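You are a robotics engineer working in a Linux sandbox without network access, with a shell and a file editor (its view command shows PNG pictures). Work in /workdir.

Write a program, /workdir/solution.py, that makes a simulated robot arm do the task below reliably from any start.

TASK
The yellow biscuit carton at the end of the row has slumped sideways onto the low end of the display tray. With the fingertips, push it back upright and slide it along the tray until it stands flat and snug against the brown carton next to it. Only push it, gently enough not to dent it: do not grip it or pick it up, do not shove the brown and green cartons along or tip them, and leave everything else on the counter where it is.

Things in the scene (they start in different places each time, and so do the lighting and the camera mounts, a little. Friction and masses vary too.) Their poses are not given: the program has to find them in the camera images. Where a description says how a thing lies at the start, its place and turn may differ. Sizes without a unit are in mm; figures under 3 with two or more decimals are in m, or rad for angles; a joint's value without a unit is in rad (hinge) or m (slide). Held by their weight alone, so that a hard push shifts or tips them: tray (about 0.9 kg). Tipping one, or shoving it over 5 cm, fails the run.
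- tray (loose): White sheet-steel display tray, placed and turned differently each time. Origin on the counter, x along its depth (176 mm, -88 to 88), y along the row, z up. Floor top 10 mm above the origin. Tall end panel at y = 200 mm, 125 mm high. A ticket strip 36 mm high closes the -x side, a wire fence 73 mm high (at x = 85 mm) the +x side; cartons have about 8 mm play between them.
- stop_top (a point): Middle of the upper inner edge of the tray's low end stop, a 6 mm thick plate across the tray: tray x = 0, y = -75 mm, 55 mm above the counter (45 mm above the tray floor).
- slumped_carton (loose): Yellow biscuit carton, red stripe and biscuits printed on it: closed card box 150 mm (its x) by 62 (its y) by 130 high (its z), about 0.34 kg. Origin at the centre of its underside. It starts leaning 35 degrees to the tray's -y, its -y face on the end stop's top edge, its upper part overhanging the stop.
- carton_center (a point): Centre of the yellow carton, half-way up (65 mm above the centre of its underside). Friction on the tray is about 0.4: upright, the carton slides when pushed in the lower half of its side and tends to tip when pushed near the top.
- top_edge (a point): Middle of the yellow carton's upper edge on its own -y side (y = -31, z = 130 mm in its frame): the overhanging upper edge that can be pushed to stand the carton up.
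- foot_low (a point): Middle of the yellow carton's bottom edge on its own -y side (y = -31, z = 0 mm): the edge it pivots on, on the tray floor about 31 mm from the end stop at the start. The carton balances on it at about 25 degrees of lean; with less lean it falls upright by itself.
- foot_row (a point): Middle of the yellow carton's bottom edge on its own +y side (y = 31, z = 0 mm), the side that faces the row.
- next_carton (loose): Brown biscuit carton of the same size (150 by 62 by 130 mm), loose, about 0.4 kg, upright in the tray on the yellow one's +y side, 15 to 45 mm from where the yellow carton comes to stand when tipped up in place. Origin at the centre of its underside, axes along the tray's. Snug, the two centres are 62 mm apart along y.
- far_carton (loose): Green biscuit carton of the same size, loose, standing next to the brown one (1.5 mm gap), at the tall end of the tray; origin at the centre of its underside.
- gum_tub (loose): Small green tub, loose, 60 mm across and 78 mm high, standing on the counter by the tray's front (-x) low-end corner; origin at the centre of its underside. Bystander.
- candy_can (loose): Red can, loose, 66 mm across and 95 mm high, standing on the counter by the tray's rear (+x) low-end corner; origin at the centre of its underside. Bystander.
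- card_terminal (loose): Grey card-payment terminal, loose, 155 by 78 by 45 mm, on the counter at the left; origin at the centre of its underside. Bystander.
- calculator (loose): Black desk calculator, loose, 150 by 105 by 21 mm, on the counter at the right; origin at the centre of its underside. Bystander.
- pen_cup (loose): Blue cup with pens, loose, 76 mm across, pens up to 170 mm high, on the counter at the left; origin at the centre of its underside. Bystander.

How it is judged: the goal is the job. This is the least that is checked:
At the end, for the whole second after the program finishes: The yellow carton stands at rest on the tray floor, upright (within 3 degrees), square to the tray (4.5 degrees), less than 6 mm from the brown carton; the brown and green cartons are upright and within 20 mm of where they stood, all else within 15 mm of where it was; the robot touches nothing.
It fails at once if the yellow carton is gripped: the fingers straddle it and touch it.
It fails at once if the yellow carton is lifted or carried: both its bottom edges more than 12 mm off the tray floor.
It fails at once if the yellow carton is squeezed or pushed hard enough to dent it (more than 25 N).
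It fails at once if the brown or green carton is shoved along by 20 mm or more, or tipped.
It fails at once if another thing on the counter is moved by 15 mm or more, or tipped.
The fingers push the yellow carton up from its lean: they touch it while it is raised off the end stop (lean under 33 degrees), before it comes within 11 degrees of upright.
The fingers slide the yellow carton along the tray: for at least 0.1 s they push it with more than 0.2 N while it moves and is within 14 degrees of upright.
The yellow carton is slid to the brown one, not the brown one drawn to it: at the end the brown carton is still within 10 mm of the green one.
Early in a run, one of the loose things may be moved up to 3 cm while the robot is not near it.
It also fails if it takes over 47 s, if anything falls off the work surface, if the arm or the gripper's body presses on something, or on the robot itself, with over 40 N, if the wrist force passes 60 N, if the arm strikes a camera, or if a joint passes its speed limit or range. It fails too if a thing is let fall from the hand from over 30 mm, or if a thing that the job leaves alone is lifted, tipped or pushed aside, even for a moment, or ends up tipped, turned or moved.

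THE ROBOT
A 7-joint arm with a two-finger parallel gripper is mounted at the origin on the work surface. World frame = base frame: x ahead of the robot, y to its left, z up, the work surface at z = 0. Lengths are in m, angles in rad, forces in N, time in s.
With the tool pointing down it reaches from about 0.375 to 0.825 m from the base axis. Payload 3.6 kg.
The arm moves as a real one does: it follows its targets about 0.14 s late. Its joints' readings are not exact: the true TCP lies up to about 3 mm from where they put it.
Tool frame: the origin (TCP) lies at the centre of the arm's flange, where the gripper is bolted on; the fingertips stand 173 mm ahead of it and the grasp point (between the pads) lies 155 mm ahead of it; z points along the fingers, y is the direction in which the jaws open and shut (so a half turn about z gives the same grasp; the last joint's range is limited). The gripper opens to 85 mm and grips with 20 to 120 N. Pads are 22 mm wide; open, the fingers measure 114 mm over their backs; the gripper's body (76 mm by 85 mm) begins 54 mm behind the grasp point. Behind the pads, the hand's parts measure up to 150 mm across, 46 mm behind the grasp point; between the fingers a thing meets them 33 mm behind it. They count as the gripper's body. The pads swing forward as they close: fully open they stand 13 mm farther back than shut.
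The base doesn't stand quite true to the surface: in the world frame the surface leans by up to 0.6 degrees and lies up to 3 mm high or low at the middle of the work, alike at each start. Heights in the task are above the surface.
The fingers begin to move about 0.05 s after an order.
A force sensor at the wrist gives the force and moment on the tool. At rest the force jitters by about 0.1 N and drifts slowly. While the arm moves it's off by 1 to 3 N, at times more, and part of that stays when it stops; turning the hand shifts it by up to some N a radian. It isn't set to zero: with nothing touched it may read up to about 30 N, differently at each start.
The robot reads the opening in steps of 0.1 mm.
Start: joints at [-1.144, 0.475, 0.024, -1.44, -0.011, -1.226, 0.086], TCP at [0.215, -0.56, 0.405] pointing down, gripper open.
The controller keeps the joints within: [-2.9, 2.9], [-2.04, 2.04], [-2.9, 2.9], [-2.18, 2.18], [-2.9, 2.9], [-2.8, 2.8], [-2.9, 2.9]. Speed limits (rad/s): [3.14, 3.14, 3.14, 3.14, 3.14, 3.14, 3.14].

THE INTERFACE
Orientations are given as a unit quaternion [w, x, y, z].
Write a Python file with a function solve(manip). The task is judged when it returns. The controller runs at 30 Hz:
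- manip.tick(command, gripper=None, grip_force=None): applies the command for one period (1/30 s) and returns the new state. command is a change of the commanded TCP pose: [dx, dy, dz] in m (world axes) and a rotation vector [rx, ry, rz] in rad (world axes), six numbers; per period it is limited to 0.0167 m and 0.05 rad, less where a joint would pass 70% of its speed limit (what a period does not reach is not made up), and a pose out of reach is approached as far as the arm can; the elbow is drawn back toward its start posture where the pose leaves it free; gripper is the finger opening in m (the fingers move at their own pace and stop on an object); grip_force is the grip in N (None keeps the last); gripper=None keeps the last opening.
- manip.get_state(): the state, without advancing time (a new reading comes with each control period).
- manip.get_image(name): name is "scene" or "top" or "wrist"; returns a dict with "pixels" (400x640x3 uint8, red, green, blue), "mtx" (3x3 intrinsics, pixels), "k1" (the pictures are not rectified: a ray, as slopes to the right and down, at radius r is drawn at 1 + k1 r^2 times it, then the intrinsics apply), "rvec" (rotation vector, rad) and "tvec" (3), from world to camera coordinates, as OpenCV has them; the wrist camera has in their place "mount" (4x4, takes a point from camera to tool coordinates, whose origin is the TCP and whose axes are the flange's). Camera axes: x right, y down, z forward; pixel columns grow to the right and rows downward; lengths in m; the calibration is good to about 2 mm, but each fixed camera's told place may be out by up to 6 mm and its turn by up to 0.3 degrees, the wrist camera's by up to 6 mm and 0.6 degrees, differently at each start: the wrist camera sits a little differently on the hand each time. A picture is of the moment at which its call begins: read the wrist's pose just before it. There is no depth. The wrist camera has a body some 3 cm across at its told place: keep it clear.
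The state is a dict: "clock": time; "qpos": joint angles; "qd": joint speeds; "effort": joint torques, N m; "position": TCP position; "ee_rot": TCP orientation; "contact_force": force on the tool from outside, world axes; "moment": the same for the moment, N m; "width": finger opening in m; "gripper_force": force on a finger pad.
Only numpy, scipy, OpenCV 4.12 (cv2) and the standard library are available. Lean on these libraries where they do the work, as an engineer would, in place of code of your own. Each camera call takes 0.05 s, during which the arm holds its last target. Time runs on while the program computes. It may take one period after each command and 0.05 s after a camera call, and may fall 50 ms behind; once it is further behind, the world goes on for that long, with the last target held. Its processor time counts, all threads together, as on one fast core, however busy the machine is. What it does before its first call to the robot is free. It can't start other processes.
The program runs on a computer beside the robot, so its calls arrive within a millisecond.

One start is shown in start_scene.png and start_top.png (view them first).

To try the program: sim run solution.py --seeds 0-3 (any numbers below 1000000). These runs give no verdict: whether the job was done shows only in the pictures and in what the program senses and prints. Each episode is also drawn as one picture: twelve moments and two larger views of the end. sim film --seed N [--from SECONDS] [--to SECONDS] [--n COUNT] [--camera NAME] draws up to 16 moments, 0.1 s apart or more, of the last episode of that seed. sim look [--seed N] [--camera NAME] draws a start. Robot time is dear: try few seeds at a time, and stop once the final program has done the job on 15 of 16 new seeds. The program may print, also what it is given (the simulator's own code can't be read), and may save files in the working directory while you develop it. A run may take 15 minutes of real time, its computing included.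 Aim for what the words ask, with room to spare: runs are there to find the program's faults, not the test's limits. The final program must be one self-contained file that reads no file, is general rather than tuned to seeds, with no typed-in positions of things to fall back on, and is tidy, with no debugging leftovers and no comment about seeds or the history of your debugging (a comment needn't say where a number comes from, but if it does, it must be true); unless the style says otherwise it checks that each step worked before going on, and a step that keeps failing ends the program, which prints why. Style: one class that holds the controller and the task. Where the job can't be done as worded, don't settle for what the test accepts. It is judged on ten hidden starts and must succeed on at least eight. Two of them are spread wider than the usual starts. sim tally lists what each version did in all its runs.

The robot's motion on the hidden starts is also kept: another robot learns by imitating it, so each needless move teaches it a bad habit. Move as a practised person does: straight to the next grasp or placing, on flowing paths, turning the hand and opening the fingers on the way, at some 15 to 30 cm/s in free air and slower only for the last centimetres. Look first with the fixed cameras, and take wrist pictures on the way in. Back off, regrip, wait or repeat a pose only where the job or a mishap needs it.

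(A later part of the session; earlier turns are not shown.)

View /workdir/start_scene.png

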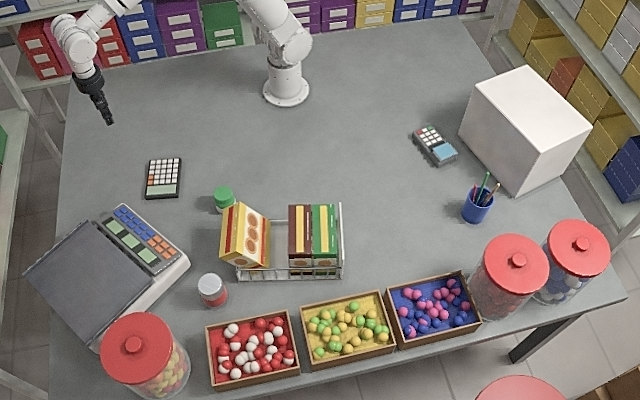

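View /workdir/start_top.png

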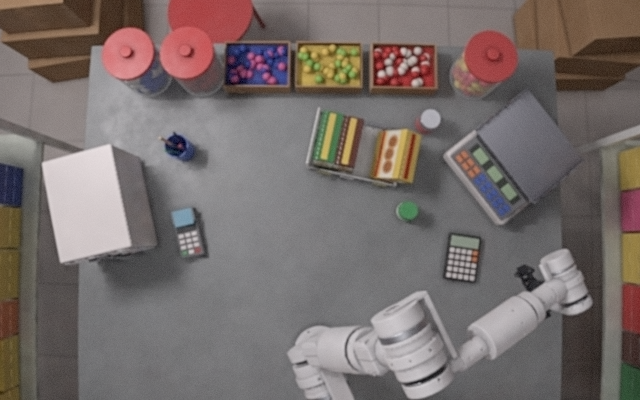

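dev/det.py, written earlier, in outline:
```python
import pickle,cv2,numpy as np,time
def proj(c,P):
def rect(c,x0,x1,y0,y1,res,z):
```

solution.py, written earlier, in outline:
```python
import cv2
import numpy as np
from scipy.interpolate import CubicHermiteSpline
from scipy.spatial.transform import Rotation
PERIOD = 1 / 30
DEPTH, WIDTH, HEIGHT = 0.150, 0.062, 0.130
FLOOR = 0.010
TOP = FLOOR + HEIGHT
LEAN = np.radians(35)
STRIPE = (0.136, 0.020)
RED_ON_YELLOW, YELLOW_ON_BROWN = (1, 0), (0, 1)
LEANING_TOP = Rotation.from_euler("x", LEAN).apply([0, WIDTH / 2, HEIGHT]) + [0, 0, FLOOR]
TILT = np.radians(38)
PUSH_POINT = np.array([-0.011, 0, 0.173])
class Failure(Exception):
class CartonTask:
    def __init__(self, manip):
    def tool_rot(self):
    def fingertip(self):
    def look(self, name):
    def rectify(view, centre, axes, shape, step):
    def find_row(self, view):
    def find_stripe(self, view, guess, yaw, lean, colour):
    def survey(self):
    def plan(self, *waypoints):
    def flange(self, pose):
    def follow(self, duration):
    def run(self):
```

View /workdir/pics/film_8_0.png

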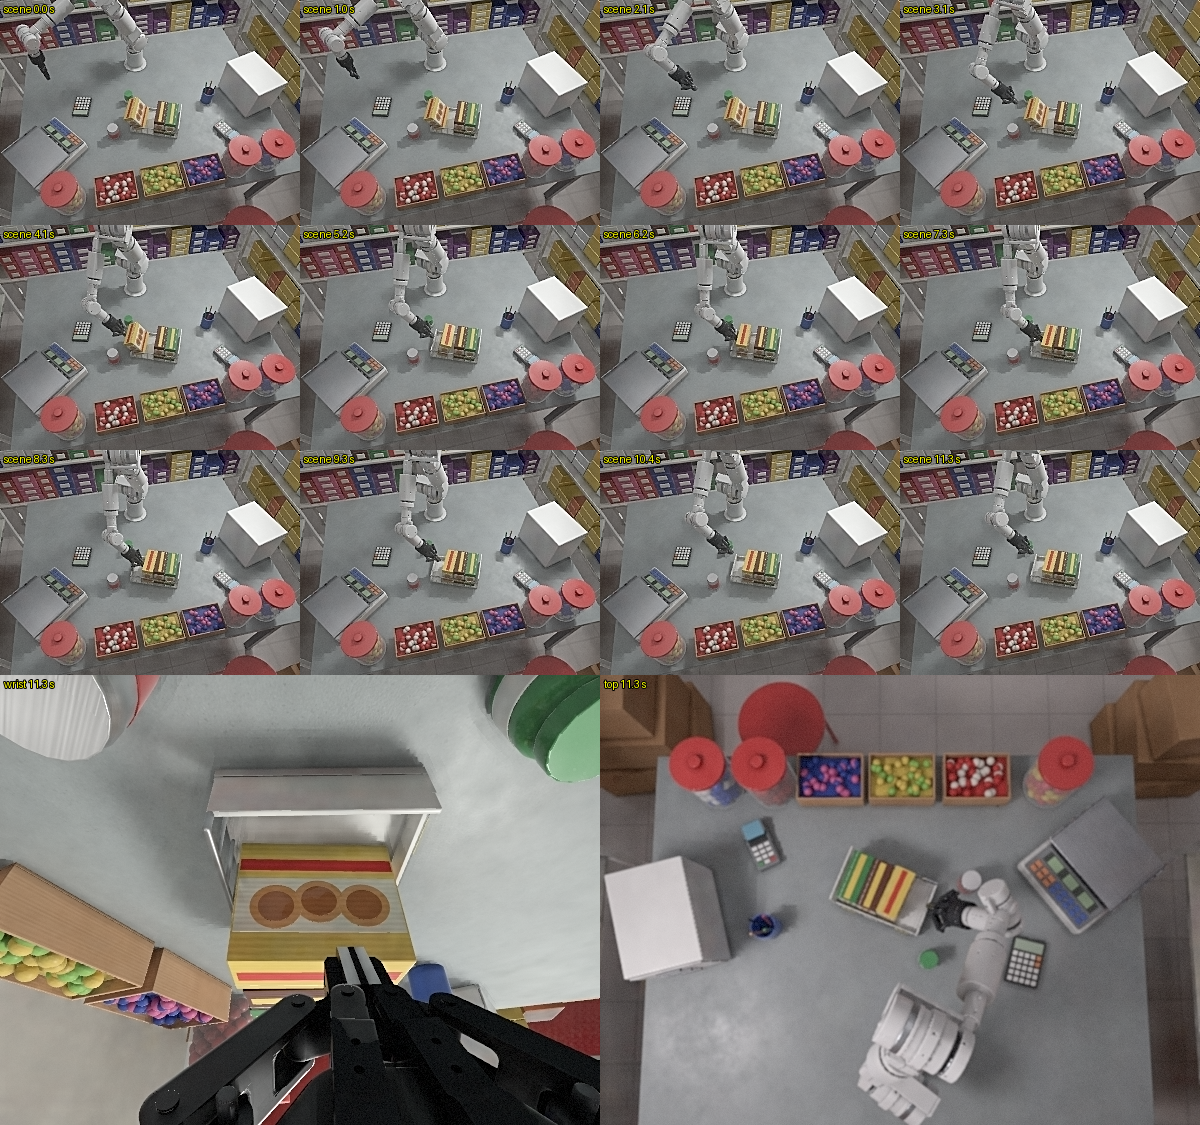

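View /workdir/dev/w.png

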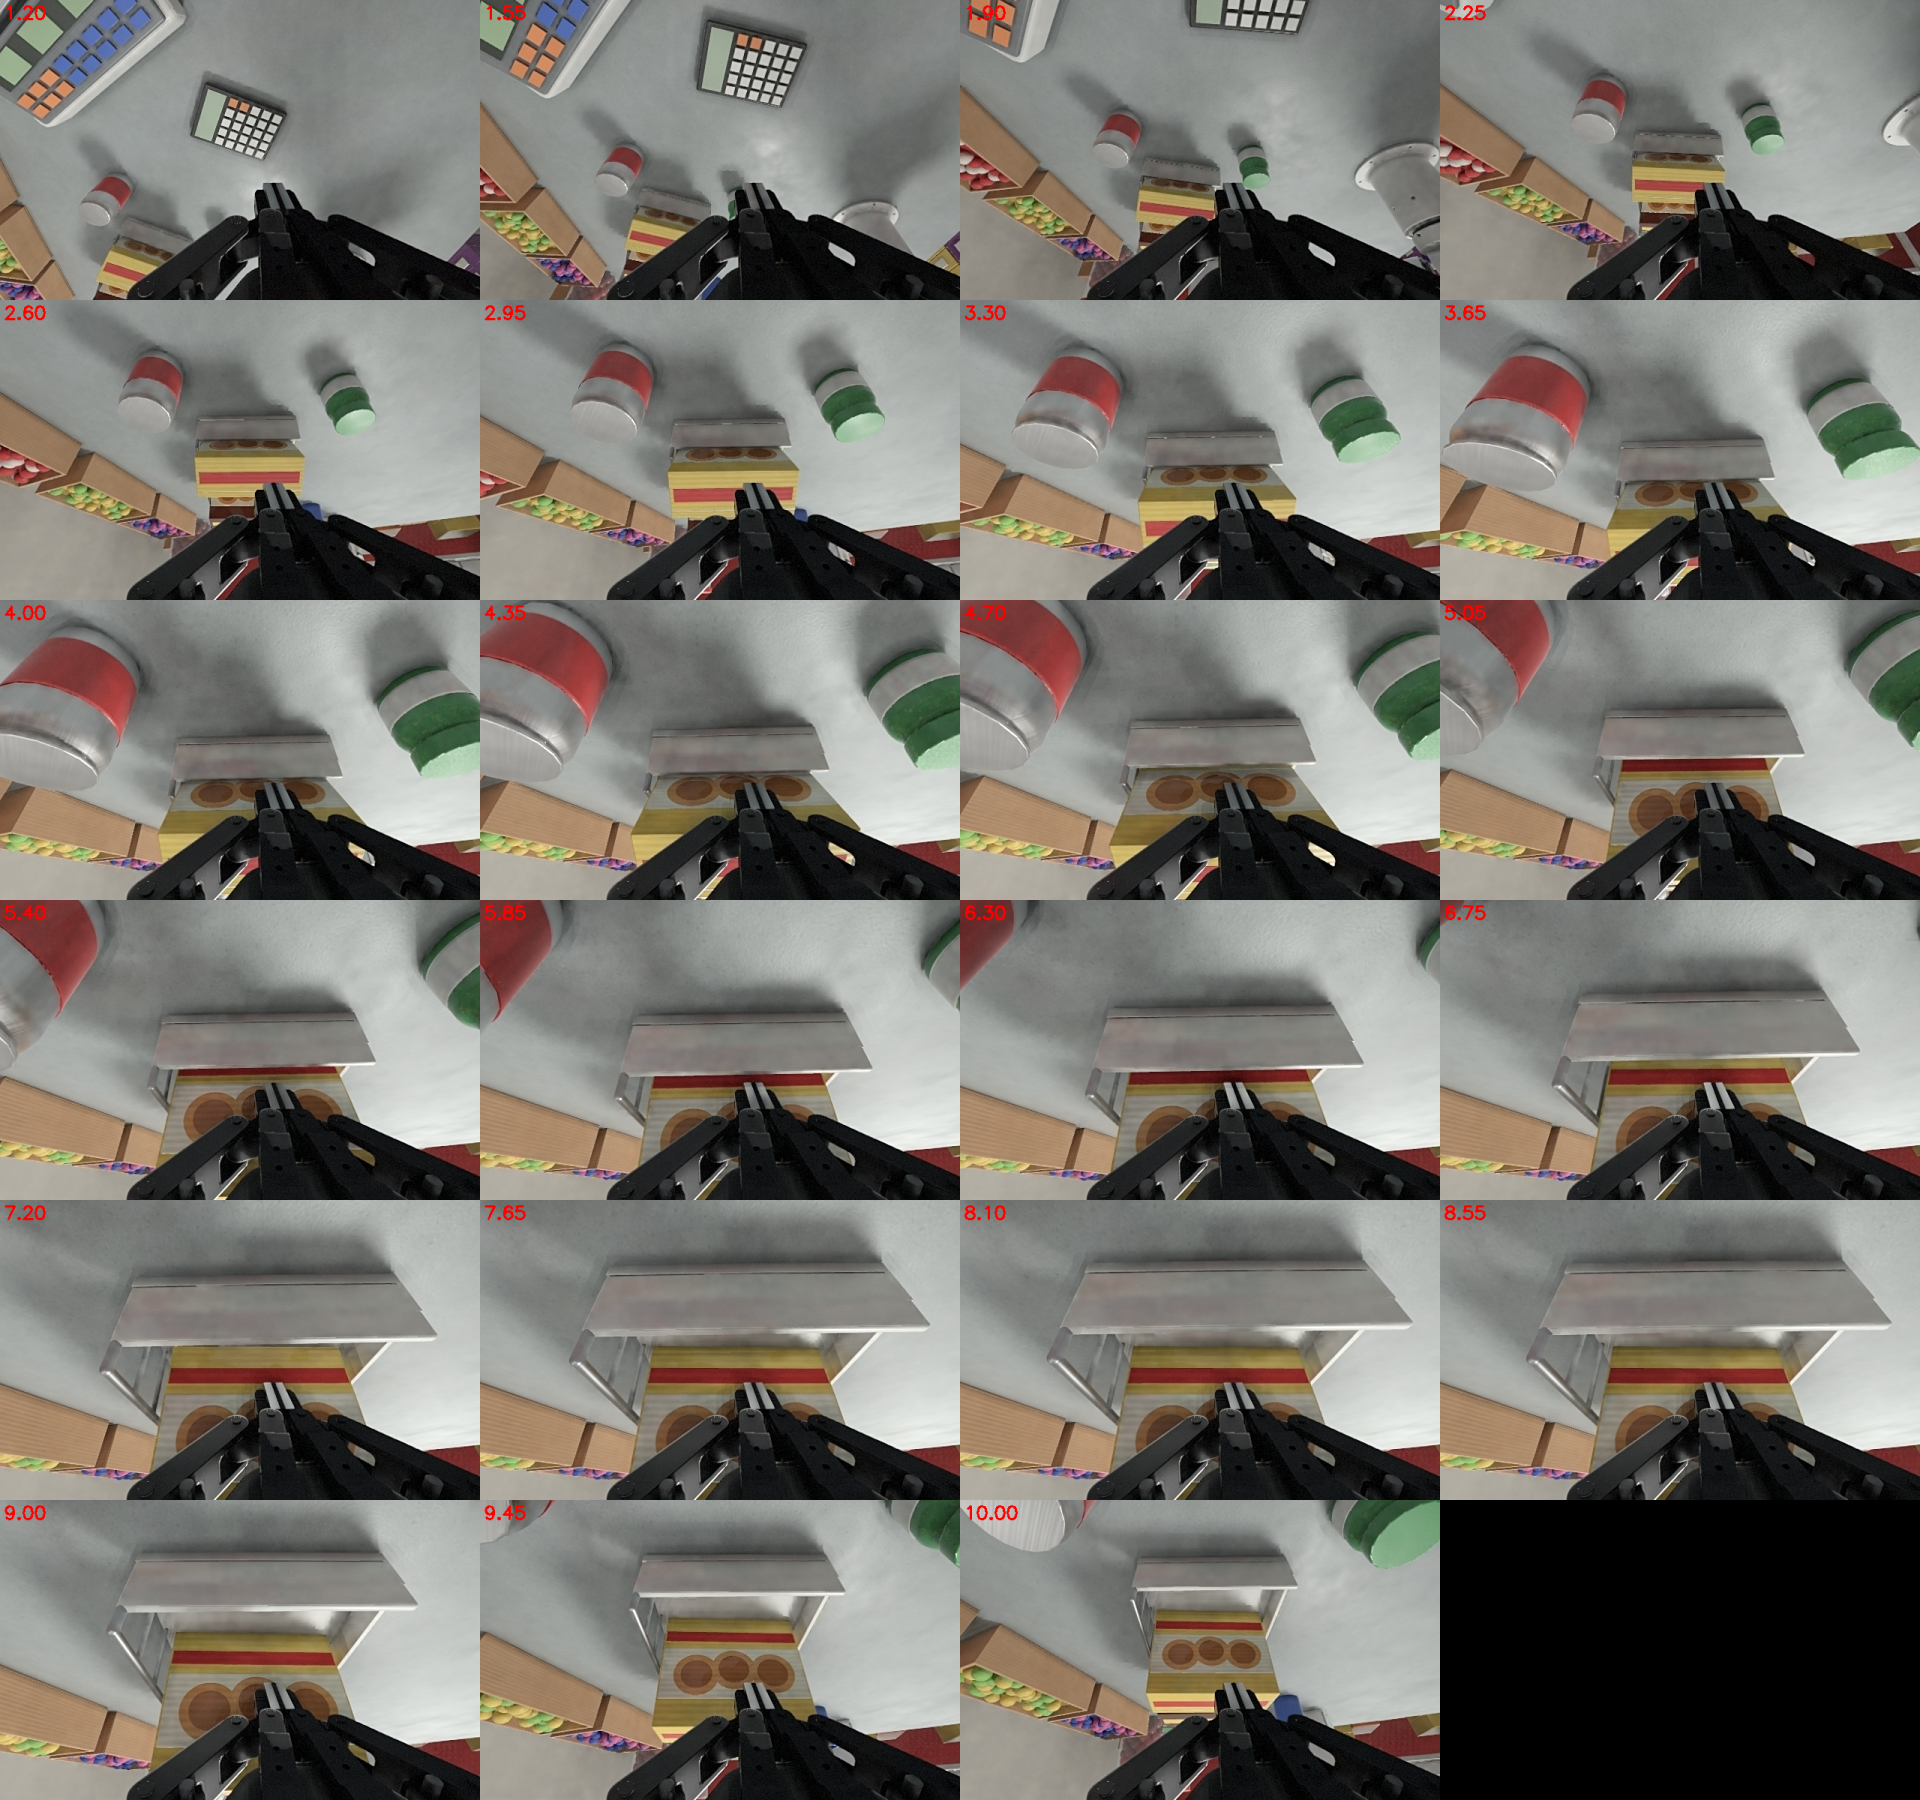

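```bash
cd /workdir; cat > dev/an.py <<'E'
import pickle,sys,cv2,numpy as np
sys.path.insert(0,'.')
from solution import *
np.set_printoptions(precision=1,suppress=True,linewidth=200)
crops=[]
for tag,foot,yaw,gap in(('5d33',[0.49683737,-0.06254168,0],-.3894,.044),('8907',[0.54894162,-0.0022891,0],.3567,.016)):
    log,imgs=pickle.load(open(f'dev/log_{tag}.pkl','rb')); T=Rotation.from_euler('z',yaw); foot=np.array(foot)
    cmd=imgs[0][1]['position'].copy(); f0=log[0][1]['contact_force']
    for i,(c,s) in enumerate(log):
        cmd+=c[:3]
        tip=s['position']+Rotation.from_quat(s['ee_rot'],scalar_first=True).apply(PUSH_POINT)
        if i%6==0: print('%.2f'%s['clock'],1000*T.inv().apply(tip-foot),1000*T.inv().apply(cmd-s['position']),T.inv().apply(s['contact_force']-f0),s['width'],np.round(s['qpos'],2).tolist() if i%30==0 else '')
    t=CartonTask.__new__(CartonTask)
    for n,st,im in imgs[2:]:
        if n=='wrist':
            if abs(st['clock']-2.6)<.1 or abs(st['clock']-2.25)<.1: crops.append(cv2.resize(im['pixels'][190:320,240:440,::-1],None,fx=4,fy=4,interpolation=cv2.INTER_CUBIC))
            continue
        v=dict(im); v['axes']=Rotation.from_rotvec(v['rvec']).as_matrix().T; v['eye']=-v['axes']@v['tvec']
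        tip=T.inv().apply(st['position']+Rotation.from_quat(st['ee_rot'],scalar_first=True).apply(PUSH_POINT)-foot)
        Y=t.find_stripe(v,foot+T.apply([0,.031+gap/2,TOP]),yaw,0,RED_ON_YELLOW); B=t.find_stripe(v,foot+T.apply([0,.093+gap,TOP]),yaw,0,YELLOW_ON_BROWN)
        d=T.inv().apply(B[0]-Y[0])*1000
        print('%.2f'%st['clock'],n[:3],'tip',tip*1000,'gap %.1f dx %.1f sum %.1f'%(d[1]-62,d[0],d[1]-62+tip[1]*1000),'yawY %.1f B %.1f'%(np.degrees(Y[1]-yaw),np.degrees(B[1]-yaw)),1000*T.inv().apply(B[0]-foot),'%.2f %.2f'%(Y[2],B[2]),1000*np.array(Y[3:]+B[3:]))
cv2.imwrite('dev/w.png',np.vstack([np.hstack(crops[:2]),np.hstack(crops[2:])]))
E
python3 dev/an.py
```

View /workdir/dev/w.png

```text
0.23 [ -77.7 -558.6  229.1] [0.1 0.2 0. ] [0. 0. 0.] 0.085455 [-1.14, 0.48, 0.03, -1.44, -0.01, -1.22, 0.09]
0.43 [ -78.8 -557.   229.5] [3.9 7.  1.3] [ 0.1 -0.3  0.2] 0.061425 
0.63 [ -76.6 -541.4  233.3] [ 7.7 13.7  1.1] [-0.5  0.3 -0.3] 0.030915 
0.83 [ -70.3 -512.   238.2] [ 9.4 18.8  0.4] [-0.4 -0.9  0.7] 0.000675 
1.03 [ -61.6 -472.3  243.4] [ 9.6 22.7 -0.7] [0.7 0.8 1.5] 0.0 
1.28 [ -47.2 -415.   250.7] [ 5.1 18.1 -4.2] [0.2 0.3 1.4] 0.0 [-1.03, 0.45, 0.04, -1.44, 0.16, -1.45, 0.48]
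1.48 [ -37.4 -370.8  253.3] [ 4.6 24.3 -6.6] [1.7 0.3 2. ] 0.0 
1.73 [ -26.3 -313.8  254.4] [ 2.5 21.8 -8.8] [2.8 0.7 1.8] 0.0 
1.98 [ -18.  -258.6  250.7] [ 2.6 18.5 -9.3] [ 2.5 -0.3  1.8] 0.0 
2.18 [ -10.8 -219.2  245. ] [  1.4  21.5 -14.4] [ 1.8 -0.8  2. ] 0.0 
2.43 [  -4.8 -177.5  231.9] [  1.1  15.8 -15.8] [ 3.2 -0.7  1.8] 0.0 [-0.86, 0.41, 0.1, -1.64, 0.54, -1.39, 0.98]
2.68 [  -2.3 -148.2  211.2] [  2.    9.6 -16.6] [ 2.8 -0.8  1.3] 0.0 
2.88 [  -1.8 -132.6  189.3] [  1.3   9.2 -22.9] [ 3.5 -1.7  2.7] 0.0 
3.13 [  -1.7 -117.7  158.3] [  1.2   7.4 -20.5] [ 3.  -1.2  2.6] 0.0 
3.38 [  -2.2 -104.1  127.2] [  1.6   6.  -13.1] [ 2.9 -1.   1.1] 0.0 
3.58 [ -2.2 -94.3 111.3] [  1.5   7.9 -11.1] [ 3.2 -1.2  2.2] 0.0 [-0.77, 0.53, 0.16, -1.84, 0.65, -1.06, 0.92]
3.83 [ -2.3 -81.6 101.6] [ 1.6  7.1 -3.9] [ 3.5 -1.3  2.6] 0.0 
4.08 [ -2.9 -69.3  98.5] [ 1.9  5.8 -1.5] [ 3.3 -1.3  2.4] 0.0 
4.28 [ -2.9 -60.7  97.9] [ 1.8  7.1 -1.2] [ 3.3 -1.4  2.2] 0.0 
4.53 [ -2.2 -52.2  98.8] [ 1.8  7.6 -2.5] [ 3.1 -1.   2.1] 0.0 
4.78 [ -2.3 -41.1  98.4] [ 1.7  4.4 -3.1] [ 3.  -1.4  2.1] 0.0 [-0.69, 0.53, 0.19, -1.89, 0.7, -0.97, 0.96]
4.98 [ -2.8 -31.9  97.3] [ 1.5  2.4 -5.7] [ 3.5 -0.9  2.5] 0.0 
5.23 [ -1.9 -26.3  92.5] [  1.5   4.2 -10. ] [ 3.4 -1.5  2.8] 0.0 
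5.58 [ -2.  -18.4  77.6] [ 1.7  4.2 -5. ] [ 3.  -1.1  2.5] 0.0 
5.78 [ -2.1 -12.4  72.5] [ 1.6  5.8 -6.3] [ 3.5 -1.5  2.7] 0.0 
6.13 [-3.2 -0.6 68.3] [ 1.7  1.5 -2.6] [ 2.9 -1.2  2.3] 0.0 [-0.63, 0.58, 0.21, -1.92, 0.75, -0.87, 0.94]
6.48 [-2.2  6.  67.4] [ 1.6  4.2 -1.8] [ 2.9 -2.8  3.5] 0.0 
6.68 [-2.5 12.6 66.8] [ 1.7  7.2 -1.5] [ 3.9 -2.9  3.8] 0.0 
7.03 [-2.7 23.9 67.4] [ 1.8  4.9 -2.3] [ 2.8 -2.7  2.3] -0.0 
7.38 [-2.5 34.2 67.5] [ 1.7  1.6 -2.6] [ 3.3 -2.4  1.7] -0.0 
7.58 [-2.3 36.9 67.4] [ 1.6  2.5 -2.7] [ 3.5 -2.3  2. ] -0.0 [-0.57, 0.57, 0.22, -1.93, 0.78, -0.82, 0.98]
7.93 [-2.4 39.7 67.4] [ 1.6  0.1 -2.7] [ 3.4 -2.1  1.9] -0.0 
8.28 [-2.4 39.9 67.4] [ 1.7 -0.1 -2.7] [ 3.6 -1.7  2.1] 0.0 
8.48 [-2.5 39.7 67.4] [ 1.8 -0.3 -2.3] [ 3.4 -1.1  2.6] 0.0 
8.83 [-4.5 38.  72.2] [ 3.  -7.2  8.6] [ 2.9 -0.8  1.3] 0.0 
9.18 [ -2.1  17.1 106.1] [ 1.7 -3.9  4.7] [ 3.4 -1.3  2.9] 0.0 [-0.58, 0.51, 0.19, -1.91, 0.75, -0.91, 1.02]
9.38 [ -3.1   7.4 125.8] [  1.8 -13.5  18.9] [ 3.2 -1.1  2.5] 0.0 
9.73 [ -2.6 -15.9 160.5] [ 2.  -5.4 10.7] [ 3.  -0.8  1.6] 0.0 
5.45 sce tip [ -1.6 -21.5  81.4] gap 63.2 dx 0.8 sum 41.6 yawY -0.0 B -0.1 [ -9.8 134.9 140. ] 0.81 0.88 [136.5  18.2 137.4  21.8]
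5.50 top tip [ -1.8 -20.2  79.3] gap 49.6 dx -2.4 sum 29.3 yawY -0.1 B -0.0 [  4.7 139.  140. ] 0.90 0.86 [133.5  18.4 137.4  23.5]
5.90 sce tip [-2.4 -7.7 69.6] gap 47.9 dx -1.0 sum 40.2 yawY 0.1 B -0.1 [-10.  134.9 140. ] 0.91 0.88 [136.3  17.7 137.2  21.7]
5.95 top tip [-2.5 -5.9 68.9] gap 41.5 dx -2.0 sum 35.6 yawY 0.0 B 0.0 [  4.9 139.  140. ] 0.90 0.86 [133.6  18.5 137.4  23.5]
6.35 sce tip [-1.9  1.4 67.4] gap 42.7 dx -1.5 sum 44.1 yawY -0.1 B -0.1 [ -9.8 134.8 140. ] 0.91 0.88 [135.6  17.9 137.1  21.9]
6.40 top tip [-1.9  3.7 67.4] gap 39.5 dx -2.5 sum 43.2 yawY -0.5 B -0.1 [  5.1 139.1 140. ] 0.90 0.87 [133.1  18.1 137.1  23.4]
6.80 sce tip [-2.8 18.7 66.9] gap 25.2 dx -1.7 sum 43.9 yawY -1.7 B -0.1 [ -9.8 134.9 140. ] 0.90 0.88 [135.4  18.1 137.1  21.8]
6.85 top tip [-2.9 20.9 67. ] gap 22.2 dx -2.2 sum 43.1 yawY -1.9 B -0.1 [  4.8 139.  140. ] 0.89 0.87 [133.5  18.2 137.2  23.5]
7.25 sce tip [-2.4 31.5 67.5] gap 12.2 dx -2.0 sum 43.8 yawY -2.2 B -0.2 [ -9.8 134.9 140. ] 0.89 0.88 [135.9  18.  137.3  21.8]
7.30 top tip [-2.4 33.1 67.5] gap 10.0 dx -2.7 sum 43.1 yawY -2.5 B -0.0 [  5. 139. 140.] 0.88 0.86 [133.8  18.  137.2  23.4]
7.70 sce tip [-2.4 38.8 67.4] gap 5.1 dx -2.1 sum 43.9 yawY -2.6 B -0.0 [ -9.8 134.9 140. ] 0.88 0.88 [135.7  18.  136.2  21.5]
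7.75 top tip [-2.4 39.2 67.4] gap 4.2 dx -2.8 sum 43.4 yawY -2.8 B -0.1 [  5.4 139.3 140. ] 0.87 0.87 [133.7  18.  136.6  22.9]
8.15 sce tip [-2.4 39.9 67.4] gap 3.9 dx -2.1 sum 43.8 yawY -2.5 B -0.1 [ -9.8 135.  140. ] 0.88 0.88 [135.6  18.  136.4  21.6]
8.20 top tip [-2.4 39.9 67.4] gap 3.6 dx -2.7 sum 43.5 yawY -2.6 B -0.2 [  5.4 139.3 140. ] 0.88 0.87 [134.5  18.1 136.4  22.8]
8.60 sce tip [-3.2 39.5 68. ] gap 3.9 dx -2.0 sum 43.4 yawY -2.5 B -0.0 [ -9.9 134.9 140. ] 0.88 0.88 [135.5  18.  136.5  21.5]
8.65 top tip [-3.4 39.2 68.9] gap 3.6 dx -2.8 sum 42.8 yawY -2.6 B -0.1 [  5.4 139.3 140. ] 0.88 0.87 [134.   18.1 136.1  22.8]
9.05 sce tip [-4.2 29.4 96. ] gap 3.9 dx -1.9 sum 33.3 yawY -2.5 B -0.1 [ -9.7 134.9 140. ] 0.88 0.88 [135.4  18.  136.3  21.5]
9.10 top tip [ -3.3  24.1 101.6] gap 3.6 dx -2.9 sum 27.7 yawY -2.6 B -0.1 [  5.3 139.3 140. ] 0.88 0.87 [134.   18.1 136.6  22.8]
9.50 sce tip [ -3.2  -0.1 144.8] gap 3.8 dx -1.8 sum 3.7 yawY -2.5 B -0.1 [ -9.6 134.9 140. ] 0.88 0.88 [135.6  18.  136.8  21.4]
9.55 top tip [ -2.6  -5.1 150.9] gap 3.5 dx -2.5 sum -1.6 yawY -2.6 B -0.1 [  5.7 139.3 140. ] 0.88 0.87 [134.5  18.1 136.4  22.8]
9.90 sce tip [ -2.5 -21.3 176. ] gap 3.8 dx -1.4 sum -17.5 yawY -2.5 B 0.0 [ -9.3 134.9 140. ] 0.88 0.88 [135.8  18.  136.4  21.2]
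9.95 top tip [ -2.4 -23.  179. ] gap 3.5 dx -2.8 sum -19.5 yawY -2.6 B -0.1 [  5.5 139.3 140. ] 0.88 0.87 [134.4  18.1 136.3  22.9]
0.26 [-506.1 -395.7  229.1] [0.3 0.1 0. ] [0. 0. 0.] 0.085455 [-1.14, 0.48, 0.03, -1.44, -0.01, -1.22, 0.09]
0.46 [-505.7 -393.8  229.7] [15.3  1.9  1.2] [-1.3 -0.4 -0.2] 0.061425 
0.66 [-482.2 -384.6  233.2] [26.7  4.   1.2] [ 0.  -0.3 -0.7] 0.030915 
0.86 [-441.1 -368.6  239.7] [35.9  5.8 -1. ] [-0.8 -0.1 -1.2] 0.000675 
1.06 [-386.4 -346.6  247.1] [42.7  7.2 -4.5] [-1.4 -0.7  0.3] 0.0 
1.31 [-306.9 -313.2  252.5] [30.3  5.2 -6. ] [ 0.4 -0.3  0.6] 0.0 [-0.88, 0.52, 0.12, -1.33, 0.05, -1.53, 0.43]
1.51 [-254.8 -290.1  255.4] [47.2 10.4 -8.8] [ 0.3 -0.9 -0.6] 0.0 
1.76 [-177.9 -253.4  256.4] [ 35.4   6.9 -11. ] [-1.4 -0.8 -1.1] 0.0 
2.01 [-111.1 -221.1  252.4] [ 27.2   7.9 -11.1] [ 1.3 -0.8 -2.8] 0.0 
2.21 [ -68.1 -196.5  246.5] [ 28.9  10.  -16.7] [-1.1 -3.1 -2.8] 0.0 
2.46 [ -25.  -166.2  233.2] [ 14.9   6.8 -17.4] [ 0.  -0.3 -1.7] 0.0 [-0.58, 0.77, 0.32, -1.02, 0.26, -1.78, 0.9]
2.71 [  -3.8 -145.1  209.6] [  3.1   6.6 -15.1] [-0.  -1.5 -2.4] 0.0 
2.91 [  -1.9 -132.4  188.6] [  1.4   9.1 -22.1] [-0.2 -1.1 -2.1] 0.0 
3.16 [  -1.7 -117.5  157.9] [  1.3   7.3 -20.1] [ 0.6 -1.6 -1.7] 0.0 
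3.41 [  -2.  -102.6  126.9] [  1.3   4.6 -12.7] [ 0.4 -1.1 -2.6] 0.0 
3.61 [ -1.8 -92.7 111.2] [  1.    6.4 -10.9] [ 0.3 -0.8 -3.1] 0.0 [-0.51, 0.83, 0.31, -1.27, 0.3, -1.48, 0.87]
3.86 [ -2.3 -79.8  99.4] [ 1.2  5.7 -1.3] [ 0.3 -0.7 -2.7] 0.0 
4.11 [ -2.5 -67.4  98.6] [ 1.6  4.1 -1.4] [ 0.6 -0.7 -2.3] 0.0 
4.31 [ -2.3 -59.2  99.1] [ 1.5  5.7 -2.4] [ 0.5 -1.5 -2.3] 0.0 
4.56 [ -2.4 -49.5  99.2] [ 1.9  4.9 -2.8] [ 0.4 -1.1 -1.9] 0.0 
4.81 [ -2.4 -39.5  98.5] [ 1.7  2.9 -3.2] [ 0.1 -0.7 -1.9] 0.0 [-0.47, 0.78, 0.3, -1.4, 0.34, -1.38, 0.87]
5.01 [ -1.8 -32.6  97.1] [ 0.9  3.1 -5.4] [-0.1 -0.8 -1.9] 0.0 
5.26 [ -1.7 -25.   91.3] [ 1.   3.  -8.7] [ 0.3 -0.3 -2.5] 0.0 
5.61 [ -1.6 -14.5  78.9] [ 0.8  0.1 -6.5] [ 0.1 -0.4 -2.4] 0.0 
5.81 [ -2.6 -12.   72.9] [ 2.3  5.2 -6.7] [-0.2 -1.  -2.4] 0.0 
6.16 [-2.  -1.5 67.6] [ 0.9  1.6 -1.8] [ 0.6 -0.9 -2.4] 0.0 [-0.42, 0.79, 0.29, -1.49, 0.37, -1.27, 0.86]
6.51 [-3.2  3.3 66.9] [ 2.5  1.7 -1.2] [ 0.3 -2.  -2.6] 0.0 
6.71 [-2.5  6.5 67.7] [ 1.8  1.7 -2.3] [-0.5 -2.  -2.2] 0.0 
7.06 [-2.2 10.  67.8] [ 1.4  0.1 -2.7] [ 0.3 -2.  -2.5] 0.0 
7.41 [-2.1 11.7 67.7] [ 1.4 -0.5 -2.8] [ 0.1 -3.1 -0.8] -0.0 
7.61 [-2.1 12.1 67.5] [ 1.4 -0.5 -2.8] [ 0.4 -2.8 -0.9] -0.0 [-0.4, 0.77, 0.29, -1.52, 0.38, -1.25, 0.86]
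7.96 [-2.1 12.5 67.4] [ 1.4 -0.8 -2.7] [ 0.5 -3.3 -1.2] -0.0 
8.31 [-2.1 12.5 67.3] [ 1.5 -0.9 -2.6] [ 0.9 -3.3 -0.5] -0.0 
8.51 [-2.2 12.5 67.3] [ 1.5 -1.1 -2.3] [ 0.9 -3.7 -0.5] -0.0 
8.86 [-2.8 12.4 72.1] [ 1.4 -9.4  8.9] [-0.3 -1.  -2.5] 0.0 
9.21 [ -2.   -9.8 106.1] [ 1.6 -5.   4.7] [ 0.5 -1.  -1.1] 0.0 [-0.43, 0.74, 0.28, -1.46, 0.38, -1.35, 0.88]
9.41 [ -2.  -19.7 125.6] [  0.8 -14.5  19.1] [ 0.2 -0.2 -3. ] 0.0 
9.76 [ -3.2 -41.9 160.4] [ 2.5 -7.4 11. ] [-0.  -0.7 -2.3] 0.0 
5.47 sce tip [ -1.7 -18.5  83.3] gap 14.6 dx 8.8 sum -3.8 yawY 0.3 B 0.0 [  7.4 102.6 140. ] 0.90 0.85 [133.7  18.1 132.6  23.2]
5.53 top tip [ -1.8 -16.7  81. ] gap 12.0 dx 3.3 sum -4.6 yawY 0.0 B 0.3 [  1.1 115.3 140. ] 0.90 0.86 [133.2  18.4 135.5  24. ]
5.92 sce tip [-3.5 -9.7 69.7] gap 13.2 dx 8.6 sum 3.5 yawY 0.1 B -0.1 [  7.5 102.6 140. ] 0.89 0.85 [133.2  18.1 132.5  23.3]
5.97 top tip [-3.4 -7.9 68.8] gap 12.9 dx 3.4 sum 5.1 yawY 0.0 B 0.2 [  1.6 115.3 140. ] 0.90 0.86 [132.8  18.4 135.   23.9]
6.38 sce tip [-2.8  2.9 66.2] gap 9.4 dx 9.2 sum 12.3 yawY -0.4 B -0.1 [  7.5 102.6 140. ] 0.90 0.85 [133.2  17.7 132.5  23.1]
6.42 top tip [-3.1  3.  66.4] gap 9.2 dx 4.1 sum 12.2 yawY -0.4 B 0.3 [  1.5 115.3 140. ] 0.90 0.86 [133.8  18.1 135.2  23.7]
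6.83 sce tip [-2.3  8.5 67.8] gap 3.9 dx 8.3 sum 12.5 yawY -0.3 B -0.0 [  7.2 102.6 140. ] 0.90 0.85 [133.3  18.1 132.2  23. ]
6.88 top tip [-2.2  9.2 67.8] gap 3.0 dx 3.1 sum 12.3 yawY -0.3 B 0.2 [  1.2 115.3 140. ] 0.90 0.87 [133.5  18.2 134.3  22.3]
7.28 sce tip [-2.1 11.5 67.7] gap 1.0 dx 8.0 sum 12.5 yawY -0.4 B 0.0 [  7.2 102.7 140. ] 0.89 0.86 [132.7  18.2 132.   22.6]
7.33 top tip [-2.1 11.6 67.7] gap 0.8 dx 2.8 sum 12.4 yawY -0.3 B 0.3 [  1.3 115.3 140. ] 0.90 0.86 [132.9  18.  134.   22. ]
7.72 sce tip [-2.1 12.4 67.4] gap 0.3 dx 8.4 sum 12.7 yawY -0.1 B -0.3 [  8.  102.8 140. ] 0.89 0.86 [132.9  17.9 131.1  22.4]
7.78 top tip [-2.1 12.4 67.4] gap 0.1 dx 3.2 sum 12.5 yawY -0.2 B -0.0 [  1.7 115.5 140. ] 0.90 0.86 [132.6  18.3 133.5  21.9]
8.18 sce tip [-2.1 12.5 67.4] gap 0.2 dx 8.7 sum 12.7 yawY 0.0 B -0.3 [  7.8 102.8 140. ] 0.89 0.86 [132.1  17.8 130.9  22.4]
8.22 top tip [-2.1 12.5 67.3] gap 0.1 dx 3.0 sum 12.6 yawY -0.1 B -0.1 [  1.6 115.5 140. ] 0.90 0.86 [132.8  18.4 133.2  21.9]
8.62 sce tip [-2.5 12.6 67.5] gap 0.2 dx 9.4 sum 12.8 yawY -0.2 B -0.3 [  7.9 102.9 140. ] 0.89 0.86 [132.9  17.9 130.8  22.3]
8.68 top tip [-3.1 12.8 68.2] gap -0.1 dx 3.0 sum 12.7 yawY -0.2 B -0.3 [  1.1 115.8 140. ] 0.90 0.86 [133.4  18.1 134.4  22.1]
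9.07 sce tip [ 0.5  2.9 96.1] gap 0.1 dx 9.3 sum 3.1 yawY -0.4 B -0.5 [  7.8 103.3 140. ] 0.90 0.86 [132.9  17.8 130.9  22.1]
9.12 top tip [ -0.3  -2.9 101.5] gap -0.2 dx 3.4 sum -3.1 yawY -0.3 B -0.4 [  1.3 115.8 140. ] 0.90 0.86 [133.8  18.  134.4  21.9]
9.53 sce tip [ -0.9 -29.1 144.3] gap 0.1 dx 9.2 sum -28.9 yawY -0.4 B -0.4 [  7.6 103.2 140. ] 0.90 0.86 [133.1  17.8 130.9  22.2]
9.57 top tip [ -1.4 -34.1 150.5] gap -0.2 dx 3.0 sum -34.3 yawY -0.3 B -0.3 [  1.1 115.8 140. ] 0.90 0.86 [134.   17.9 134.   22.2]
9.93 sce tip [ -0.3 -46.3 176. ] gap 0.1 dx 9.4 sum -46.2 yawY -0.4 B -0.6 [  8.  103.2 140. ] 0.90 0.86 [133.   17.8 130.2  22.2]
9.97 top tip [ -0.8 -49.1 178.9] gap -0.2 dx 3.1 sum -49.3 yawY -0.3 B -0.3 [  1.2 115.8 140. ] 0.90 0.86 [133.9  18.  134.1  22.1]
```

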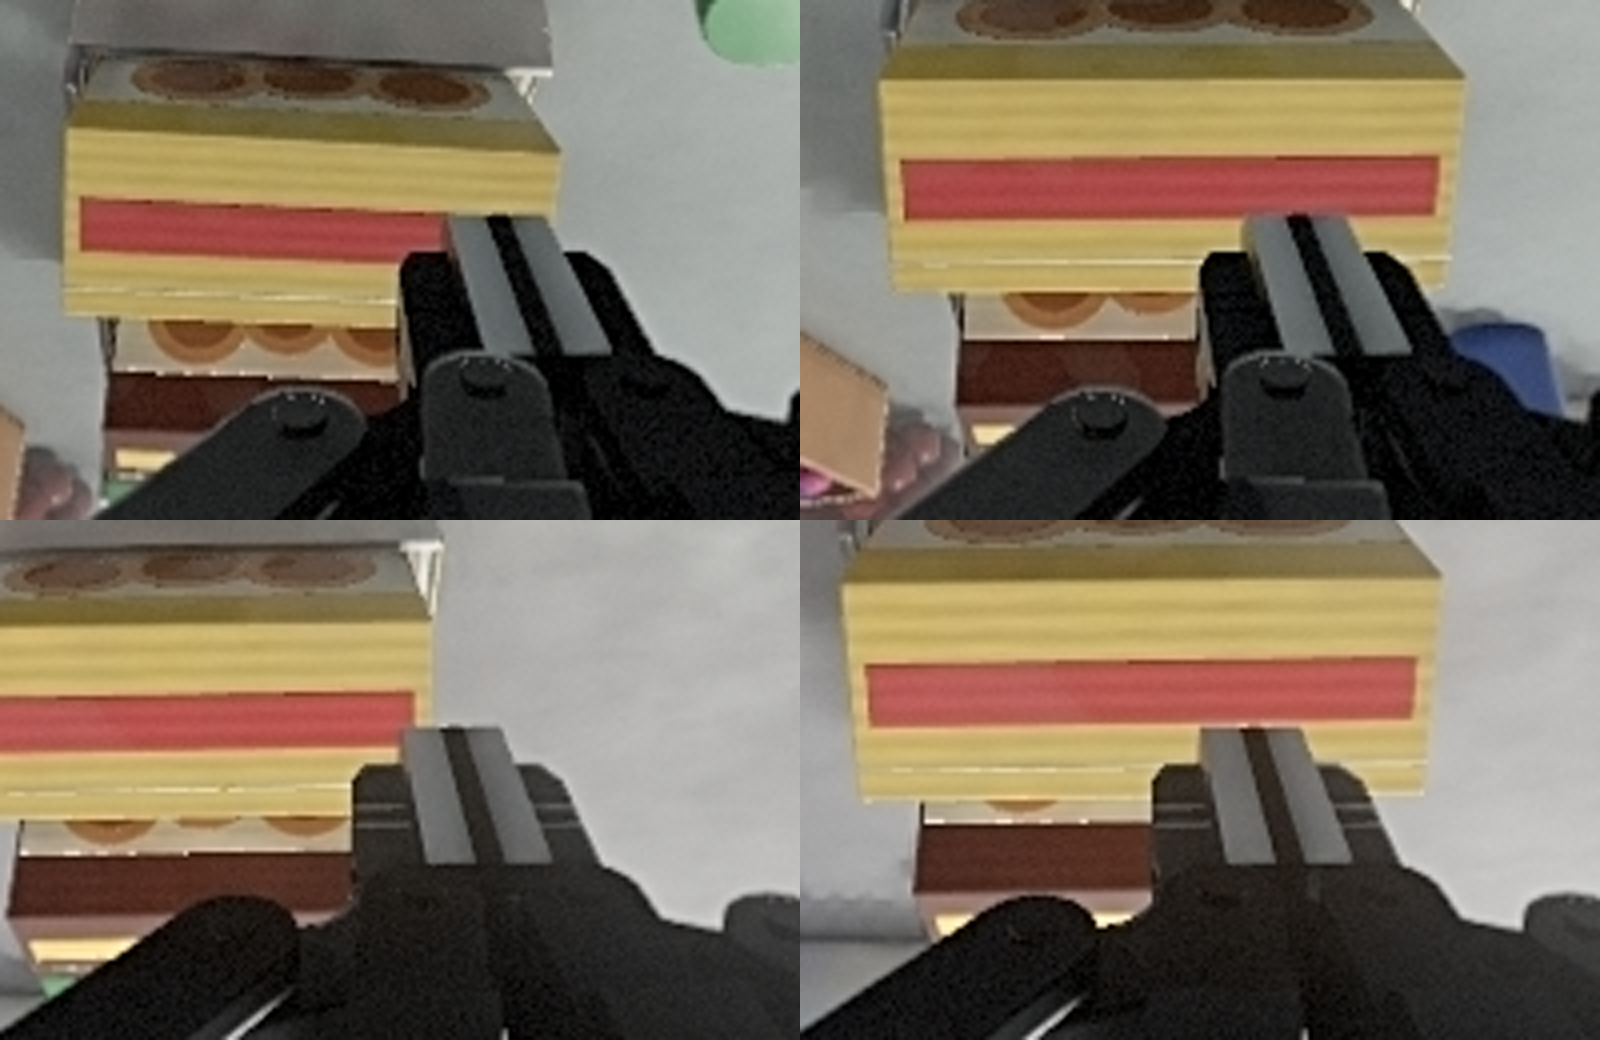

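```bash
cd /workdir; cat > dev/kin.py <<'E'
import pickle,numpy as np
from scipy.spatial.transform import Rotation as R
from scipy.optimize import least_squares
def fk(q,p,sg=(1,1,1,-1,1,-1,1)):
    T=np.eye(3);x=np.zeros(3)
    offs=[(0,0,p[0]),(p[4],0,0),(0,0,p[1]),(p[5],0,0),(p[6],0,p[2]),(0,0,0),(p[7],0,p[3])]
    for a,ax,o,s in zip(q,'zyzyzyz',offs,sg):
        x=x+T@np.array(o);T=T@R.from_euler(ax,a*s).as_matrix()
    return x,T
if __name__=='__main__':
    S=[]
    for t in('5d33','8907'):
        log,imgs=pickle.load(open(f'dev/log_{t}.pkl','rb'));S+=[s for c,s in log[::8]]
        ck=np.array([s['clock'] for c,s in log]);P=np.array([s['position'] for c,s in log]);C=imgs[0][1]['position']+np.cumsum([c[:3] for c,s in log],0)
        for L in(.08,.09,.1,.11,.12,.13,.14):
            e=P-np.stack([np.interp(ck-L,ck,C[:,i]) for i in range(3)],1);print(L,np.round(1000*e.std(0),2),np.round(1000*e.mean(0),2))
    r=least_squares(lambda p:np.concatenate([fk(s['qpos'],p)[0]-s['position'] for s in S]),[.3,.4,.4,.1,0,0,0,0])
    print(r.x.round(4),np.abs(r.fun).max())
    s=S[20];print(R.from_matrix(fk(s['qpos'],r.x)[1].T@R.from_quat(s['ee_rot'],scalar_first=True).as_matrix()).as_rotvec())
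E
python3 dev/kin.py
cat > dev/pad.py <<'E'
import pickle,sys,cv2,numpy as np
sys.path.insert(0,'dev')
rows=[]
for tag in('5d33','8907'):
    log,imgs=pickle.load(open(f'dev/log_{tag}.pkl','rb'));r=[]
    for n,st,im in [i for i in imgs if i[0]=='wrist'][0:7]:
        M=np.array(im['mount']);y,z=np.meshgrid(np.arange(-.025,.025,.0002),np.arange(.19,.12,-.0002))
        P=(np.dstack([y*0+.011,y,z])-M[:3,3])@M[:3,:3];s=P[...,:2]/P[...,2:];s*=1+im['k1']*(s**2).sum(-1,keepdims=True);K=np.array(im['mtx'])
        r.append(cv2.remap(im['pixels'],(s*K[0,0]+K[:2,2]).astype(np.float32),None,cv2.INTER_CUBIC))
    rows.append(np.hstack(r))
cv2.imwrite('dev/w.png',np.vstack(rows)[...,::-1])
from det import *
d=pickle.load(open('dev/cap_0.pkl','rb'))
cv2.imwrite('dev/r.png',np.vstack([np.hstack([rect(d[n],.35,1.0,-.8,-.2,.002,z) for z in(0.0,.06,.09,.12,.15)]) for n in('top','scene')])[...,::-1])
E
python3 dev/pad.py
```

View /workdir/dev/w.png

View /workdir/dev/r.png

```text
0.08 [1.94 3.58 3.66] [-2.85 -2.11  3.31]
0.09 [1.65 3.08 3.13] [-2.59 -1.69  3.19]
0.1 [1.38 2.6  2.61] [-2.32 -1.26  3.07]
0.11 [1.17 2.16 2.16] [-2.07 -0.86  2.95]
0.12 [1.04 1.76 1.75] [-1.81 -0.45  2.83]
0.13 [1.04 1.44 1.42] [-1.54 -0.02  2.7 ]
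0.14 [1.14 1.27 1.26] [-1.28  0.39  2.57]
0.08 [4.99 3.73 3.83] [-4.03 -1.92  3.62]
0.09 [4.09 3.15 3.32] [-3.57 -1.45  3.5 ]
0.1 [3.18 2.61 2.84] [-3.1  -0.98  3.38]
0.11 [2.33 2.13 2.43] [-2.66 -0.53  3.27]
0.12 [1.54 1.75 2.07] [-2.21 -0.07  3.15]
0.13 [0.98 1.55 1.8 ] [-1.74  0.4   3.01]
0.14 [1.11 1.58 1.68] [-1.3   0.86  2.89]
[ 0.156   0.4938  0.4142  0.0521 -0.0197  0.0302  0.0064  0.044 ] 0.03908418363574373
[-8.99521979e-17  1.78819913e-16  3.14118408e+00]
```

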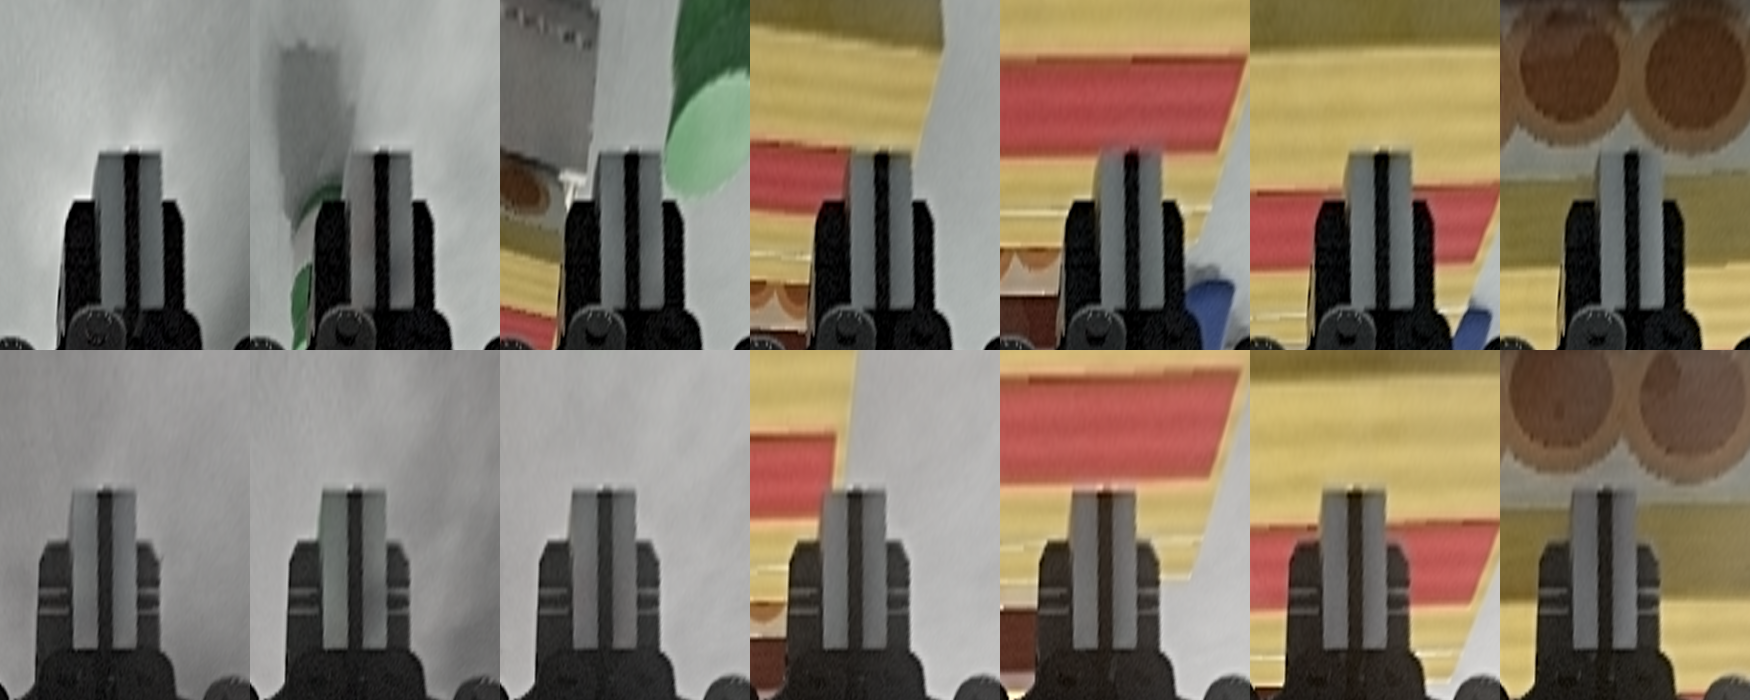

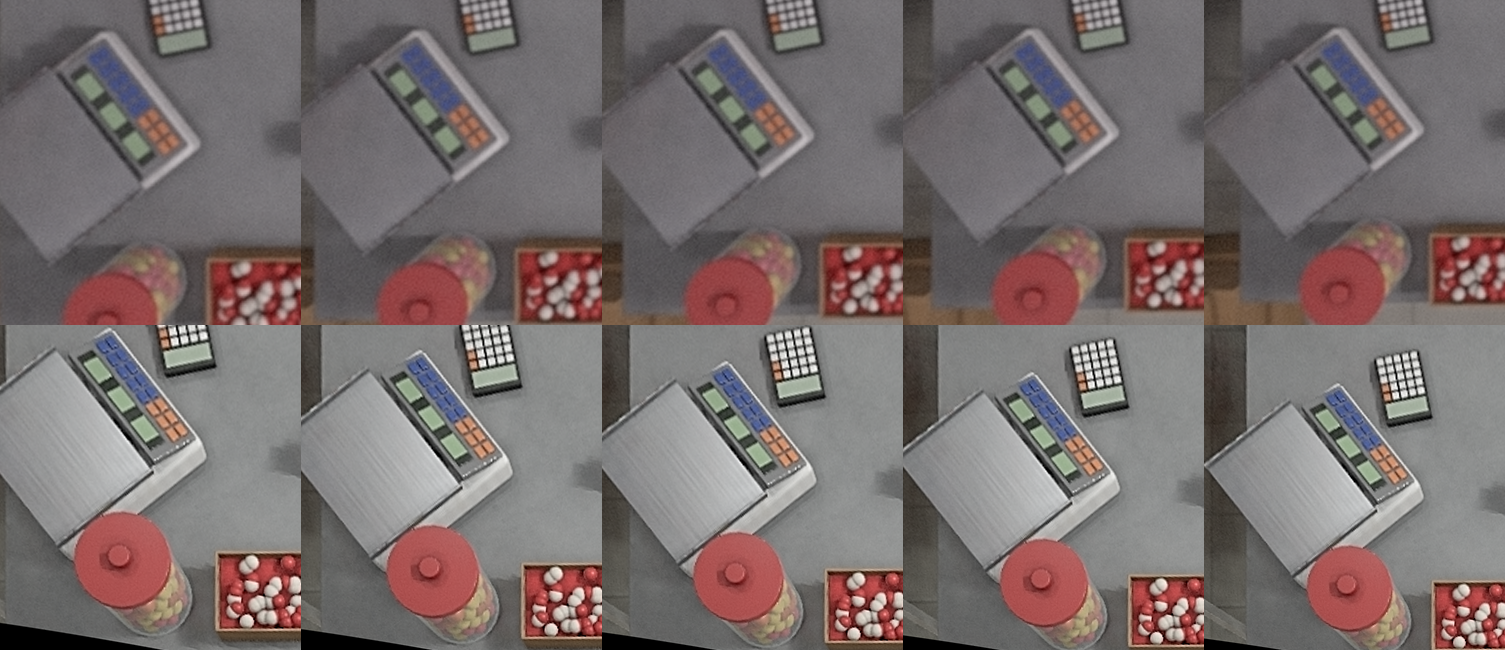

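```bash
cd /workdir; cat > dev/kin2.py <<'E'
import pickle,numpy as np,cv2
from scipy.spatial.transform import Rotation as R
from scipy.optimize import least_squares
def fk(q,p,sg=(1,1,1,-1,1,-1,1)):
    T=np.eye(3);x=np.zeros(3);p=np.reshape(p,(8,3))
    for a,ax,o,s in zip(q,'zyzyzyz',p,sg):
        x=x+T@o;T=T@R.from_euler(ax,a*s).as_matrix()
    return x+T@p[7],T@np.diag([-1,-1,1])
if __name__=='__main__':
    S=[]
    for t in('5d33','8907'):
        log,imgs=pickle.load(open(f'dev/log_{t}.pkl','rb'));S+=[s for c,s in log[::8]]
    r=least_squares(lambda p:np.r_[np.concatenate([fk(s['qpos'],p)[0]-s['position'] for s in S]),1e-4*p],np.zeros(24))
    print(r.x.round(4).reshape(8,3),np.abs(r.fun).max()); np.save('dev/kin.npy',r.x)
    ims=[pickle.load(open(f'dev/cap_{k}.pkl','rb'))['wrist']['pixels'] for k in range(6)]
    cv2.imwrite('dev/w.png',np.vstack([cv2.resize(i[215:305,220:540,::-1],None,fx=3,fy=3) for i in ims]))
    for k,i in enumerate(ims):
        g=cv2.cvtColor(i,cv2.COLOR_RGB2GRAY);t=cv2.cvtColor(ims[5],cv2.COLOR_RGB2GRAY)[230:275,438:490]
        print(k,cv2.minMaxLoc(cv2.matchTemplate(g,t,cv2.TM_CCOEFF_NORMED))[1::2])
E
python3 dev/kin2.py
cat > dev/he.py <<'E'
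import pickle,numpy as np,cv2
from scipy.spatial.transform import Rotation as R
from scipy.optimize import least_squares
for tag in('5d33','8907'):
    log,imgs=pickle.load(open(f'dev/log_{tag}.pkl','rb'));W=[i for i in imgs if i[0]=='wrist'][:9]
    sift=cv2.SIFT_create(contrastThreshold=.02);F=[]
    for n,s,im in W:
        m=np.zeros((400,640),np.uint8);m[:235]=1;m[:330,:170]=1
        k,d=sift.detectAndCompute(cv2.cvtColor(im['pixels'],cv2.COLOR_RGB2GRAY),m)
        p=cv2.undistortPoints(np.float32([a.pt for a in k])[:,None],np.array(im['mtx']),np.array([im['k1'],0,0,0]))[:,0]
        F.append((np.c_[p,np.ones(len(p))],d,s['position'],R.from_quat(s['ee_rot'],scalar_first=True).as_matrix()))
    M=np.array(im['mount']);pairs=[]
    for i in range(len(F)):
        for j in range(i+1,min(i+4,len(F))):
            ms=[a for a,b in cv2.BFMatcher().knnMatch(F[i][1],F[j][1],k=2) if a.distance<.7*b.distance]
            if ms: pairs.append((i,j,F[i][0][[a.queryIdx for a in ms]],F[j][0][[a.trainIdx for a in ms]]))
    def res(x):
        Rm=R.from_rotvec(x[3:]).as_matrix()@M[:3,:3];t=M[:3,3]+x[:3];o=[]
        for i,j,a,b in pairs:
            ra=a@(F[i][3]@Rm).T;rb=b@(F[j][3]@Rm).T;B=F[j][2]+F[j][3]@t-F[i][2]-F[i][3]@t
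            n=np.cross(ra,B);n/=np.linalg.norm(n,axis=1)[:,None];o.append((n*rb).sum(1)*282)
        return np.concatenate(o)
    r=least_squares(res,np.zeros(6),loss='cauchy',f_scale=.5,x_scale=.003);print(tag,len(r.fun),np.median(abs(r.fun)),1000*r.x[:3],np.degrees(r.x[3:]))
E
python3 dev/he.py
```

```text
[[-0.     -0.      0.1239]
 [ 0.      0.0354  0.1239]
 [-0.      0.0354  0.2443]
 [-0.     -0.0304  0.2443]
 [-0.     -0.0304  0.198 ]
 [ 0.     -0.0279  0.198 ]
 [-0.     -0.0279  0.0715]
 [ 0.     -0.      0.0715]] 2.443449728001293e-05
0 (0.9379340410232544, (436, 248))
1 (0.9708923697471619, (439, 240))
2 (0.9614005088806152, (428, 245))
3 (0.9858239889144897, (440, 246))
4 (0.9794192910194397, (433, 233))
5 (1.0, (438, 230))
5d33 1018 0.612085971589531 [-4.44668678 -3.10763414 -2.12484506] [-0.33860036  0.05527446  1.32689933]
8907 922 0.5298022213805849 [-1.59375212  9.26331951  1.9614194 ] [0.03694243 0.11568449 0.65184736]
```

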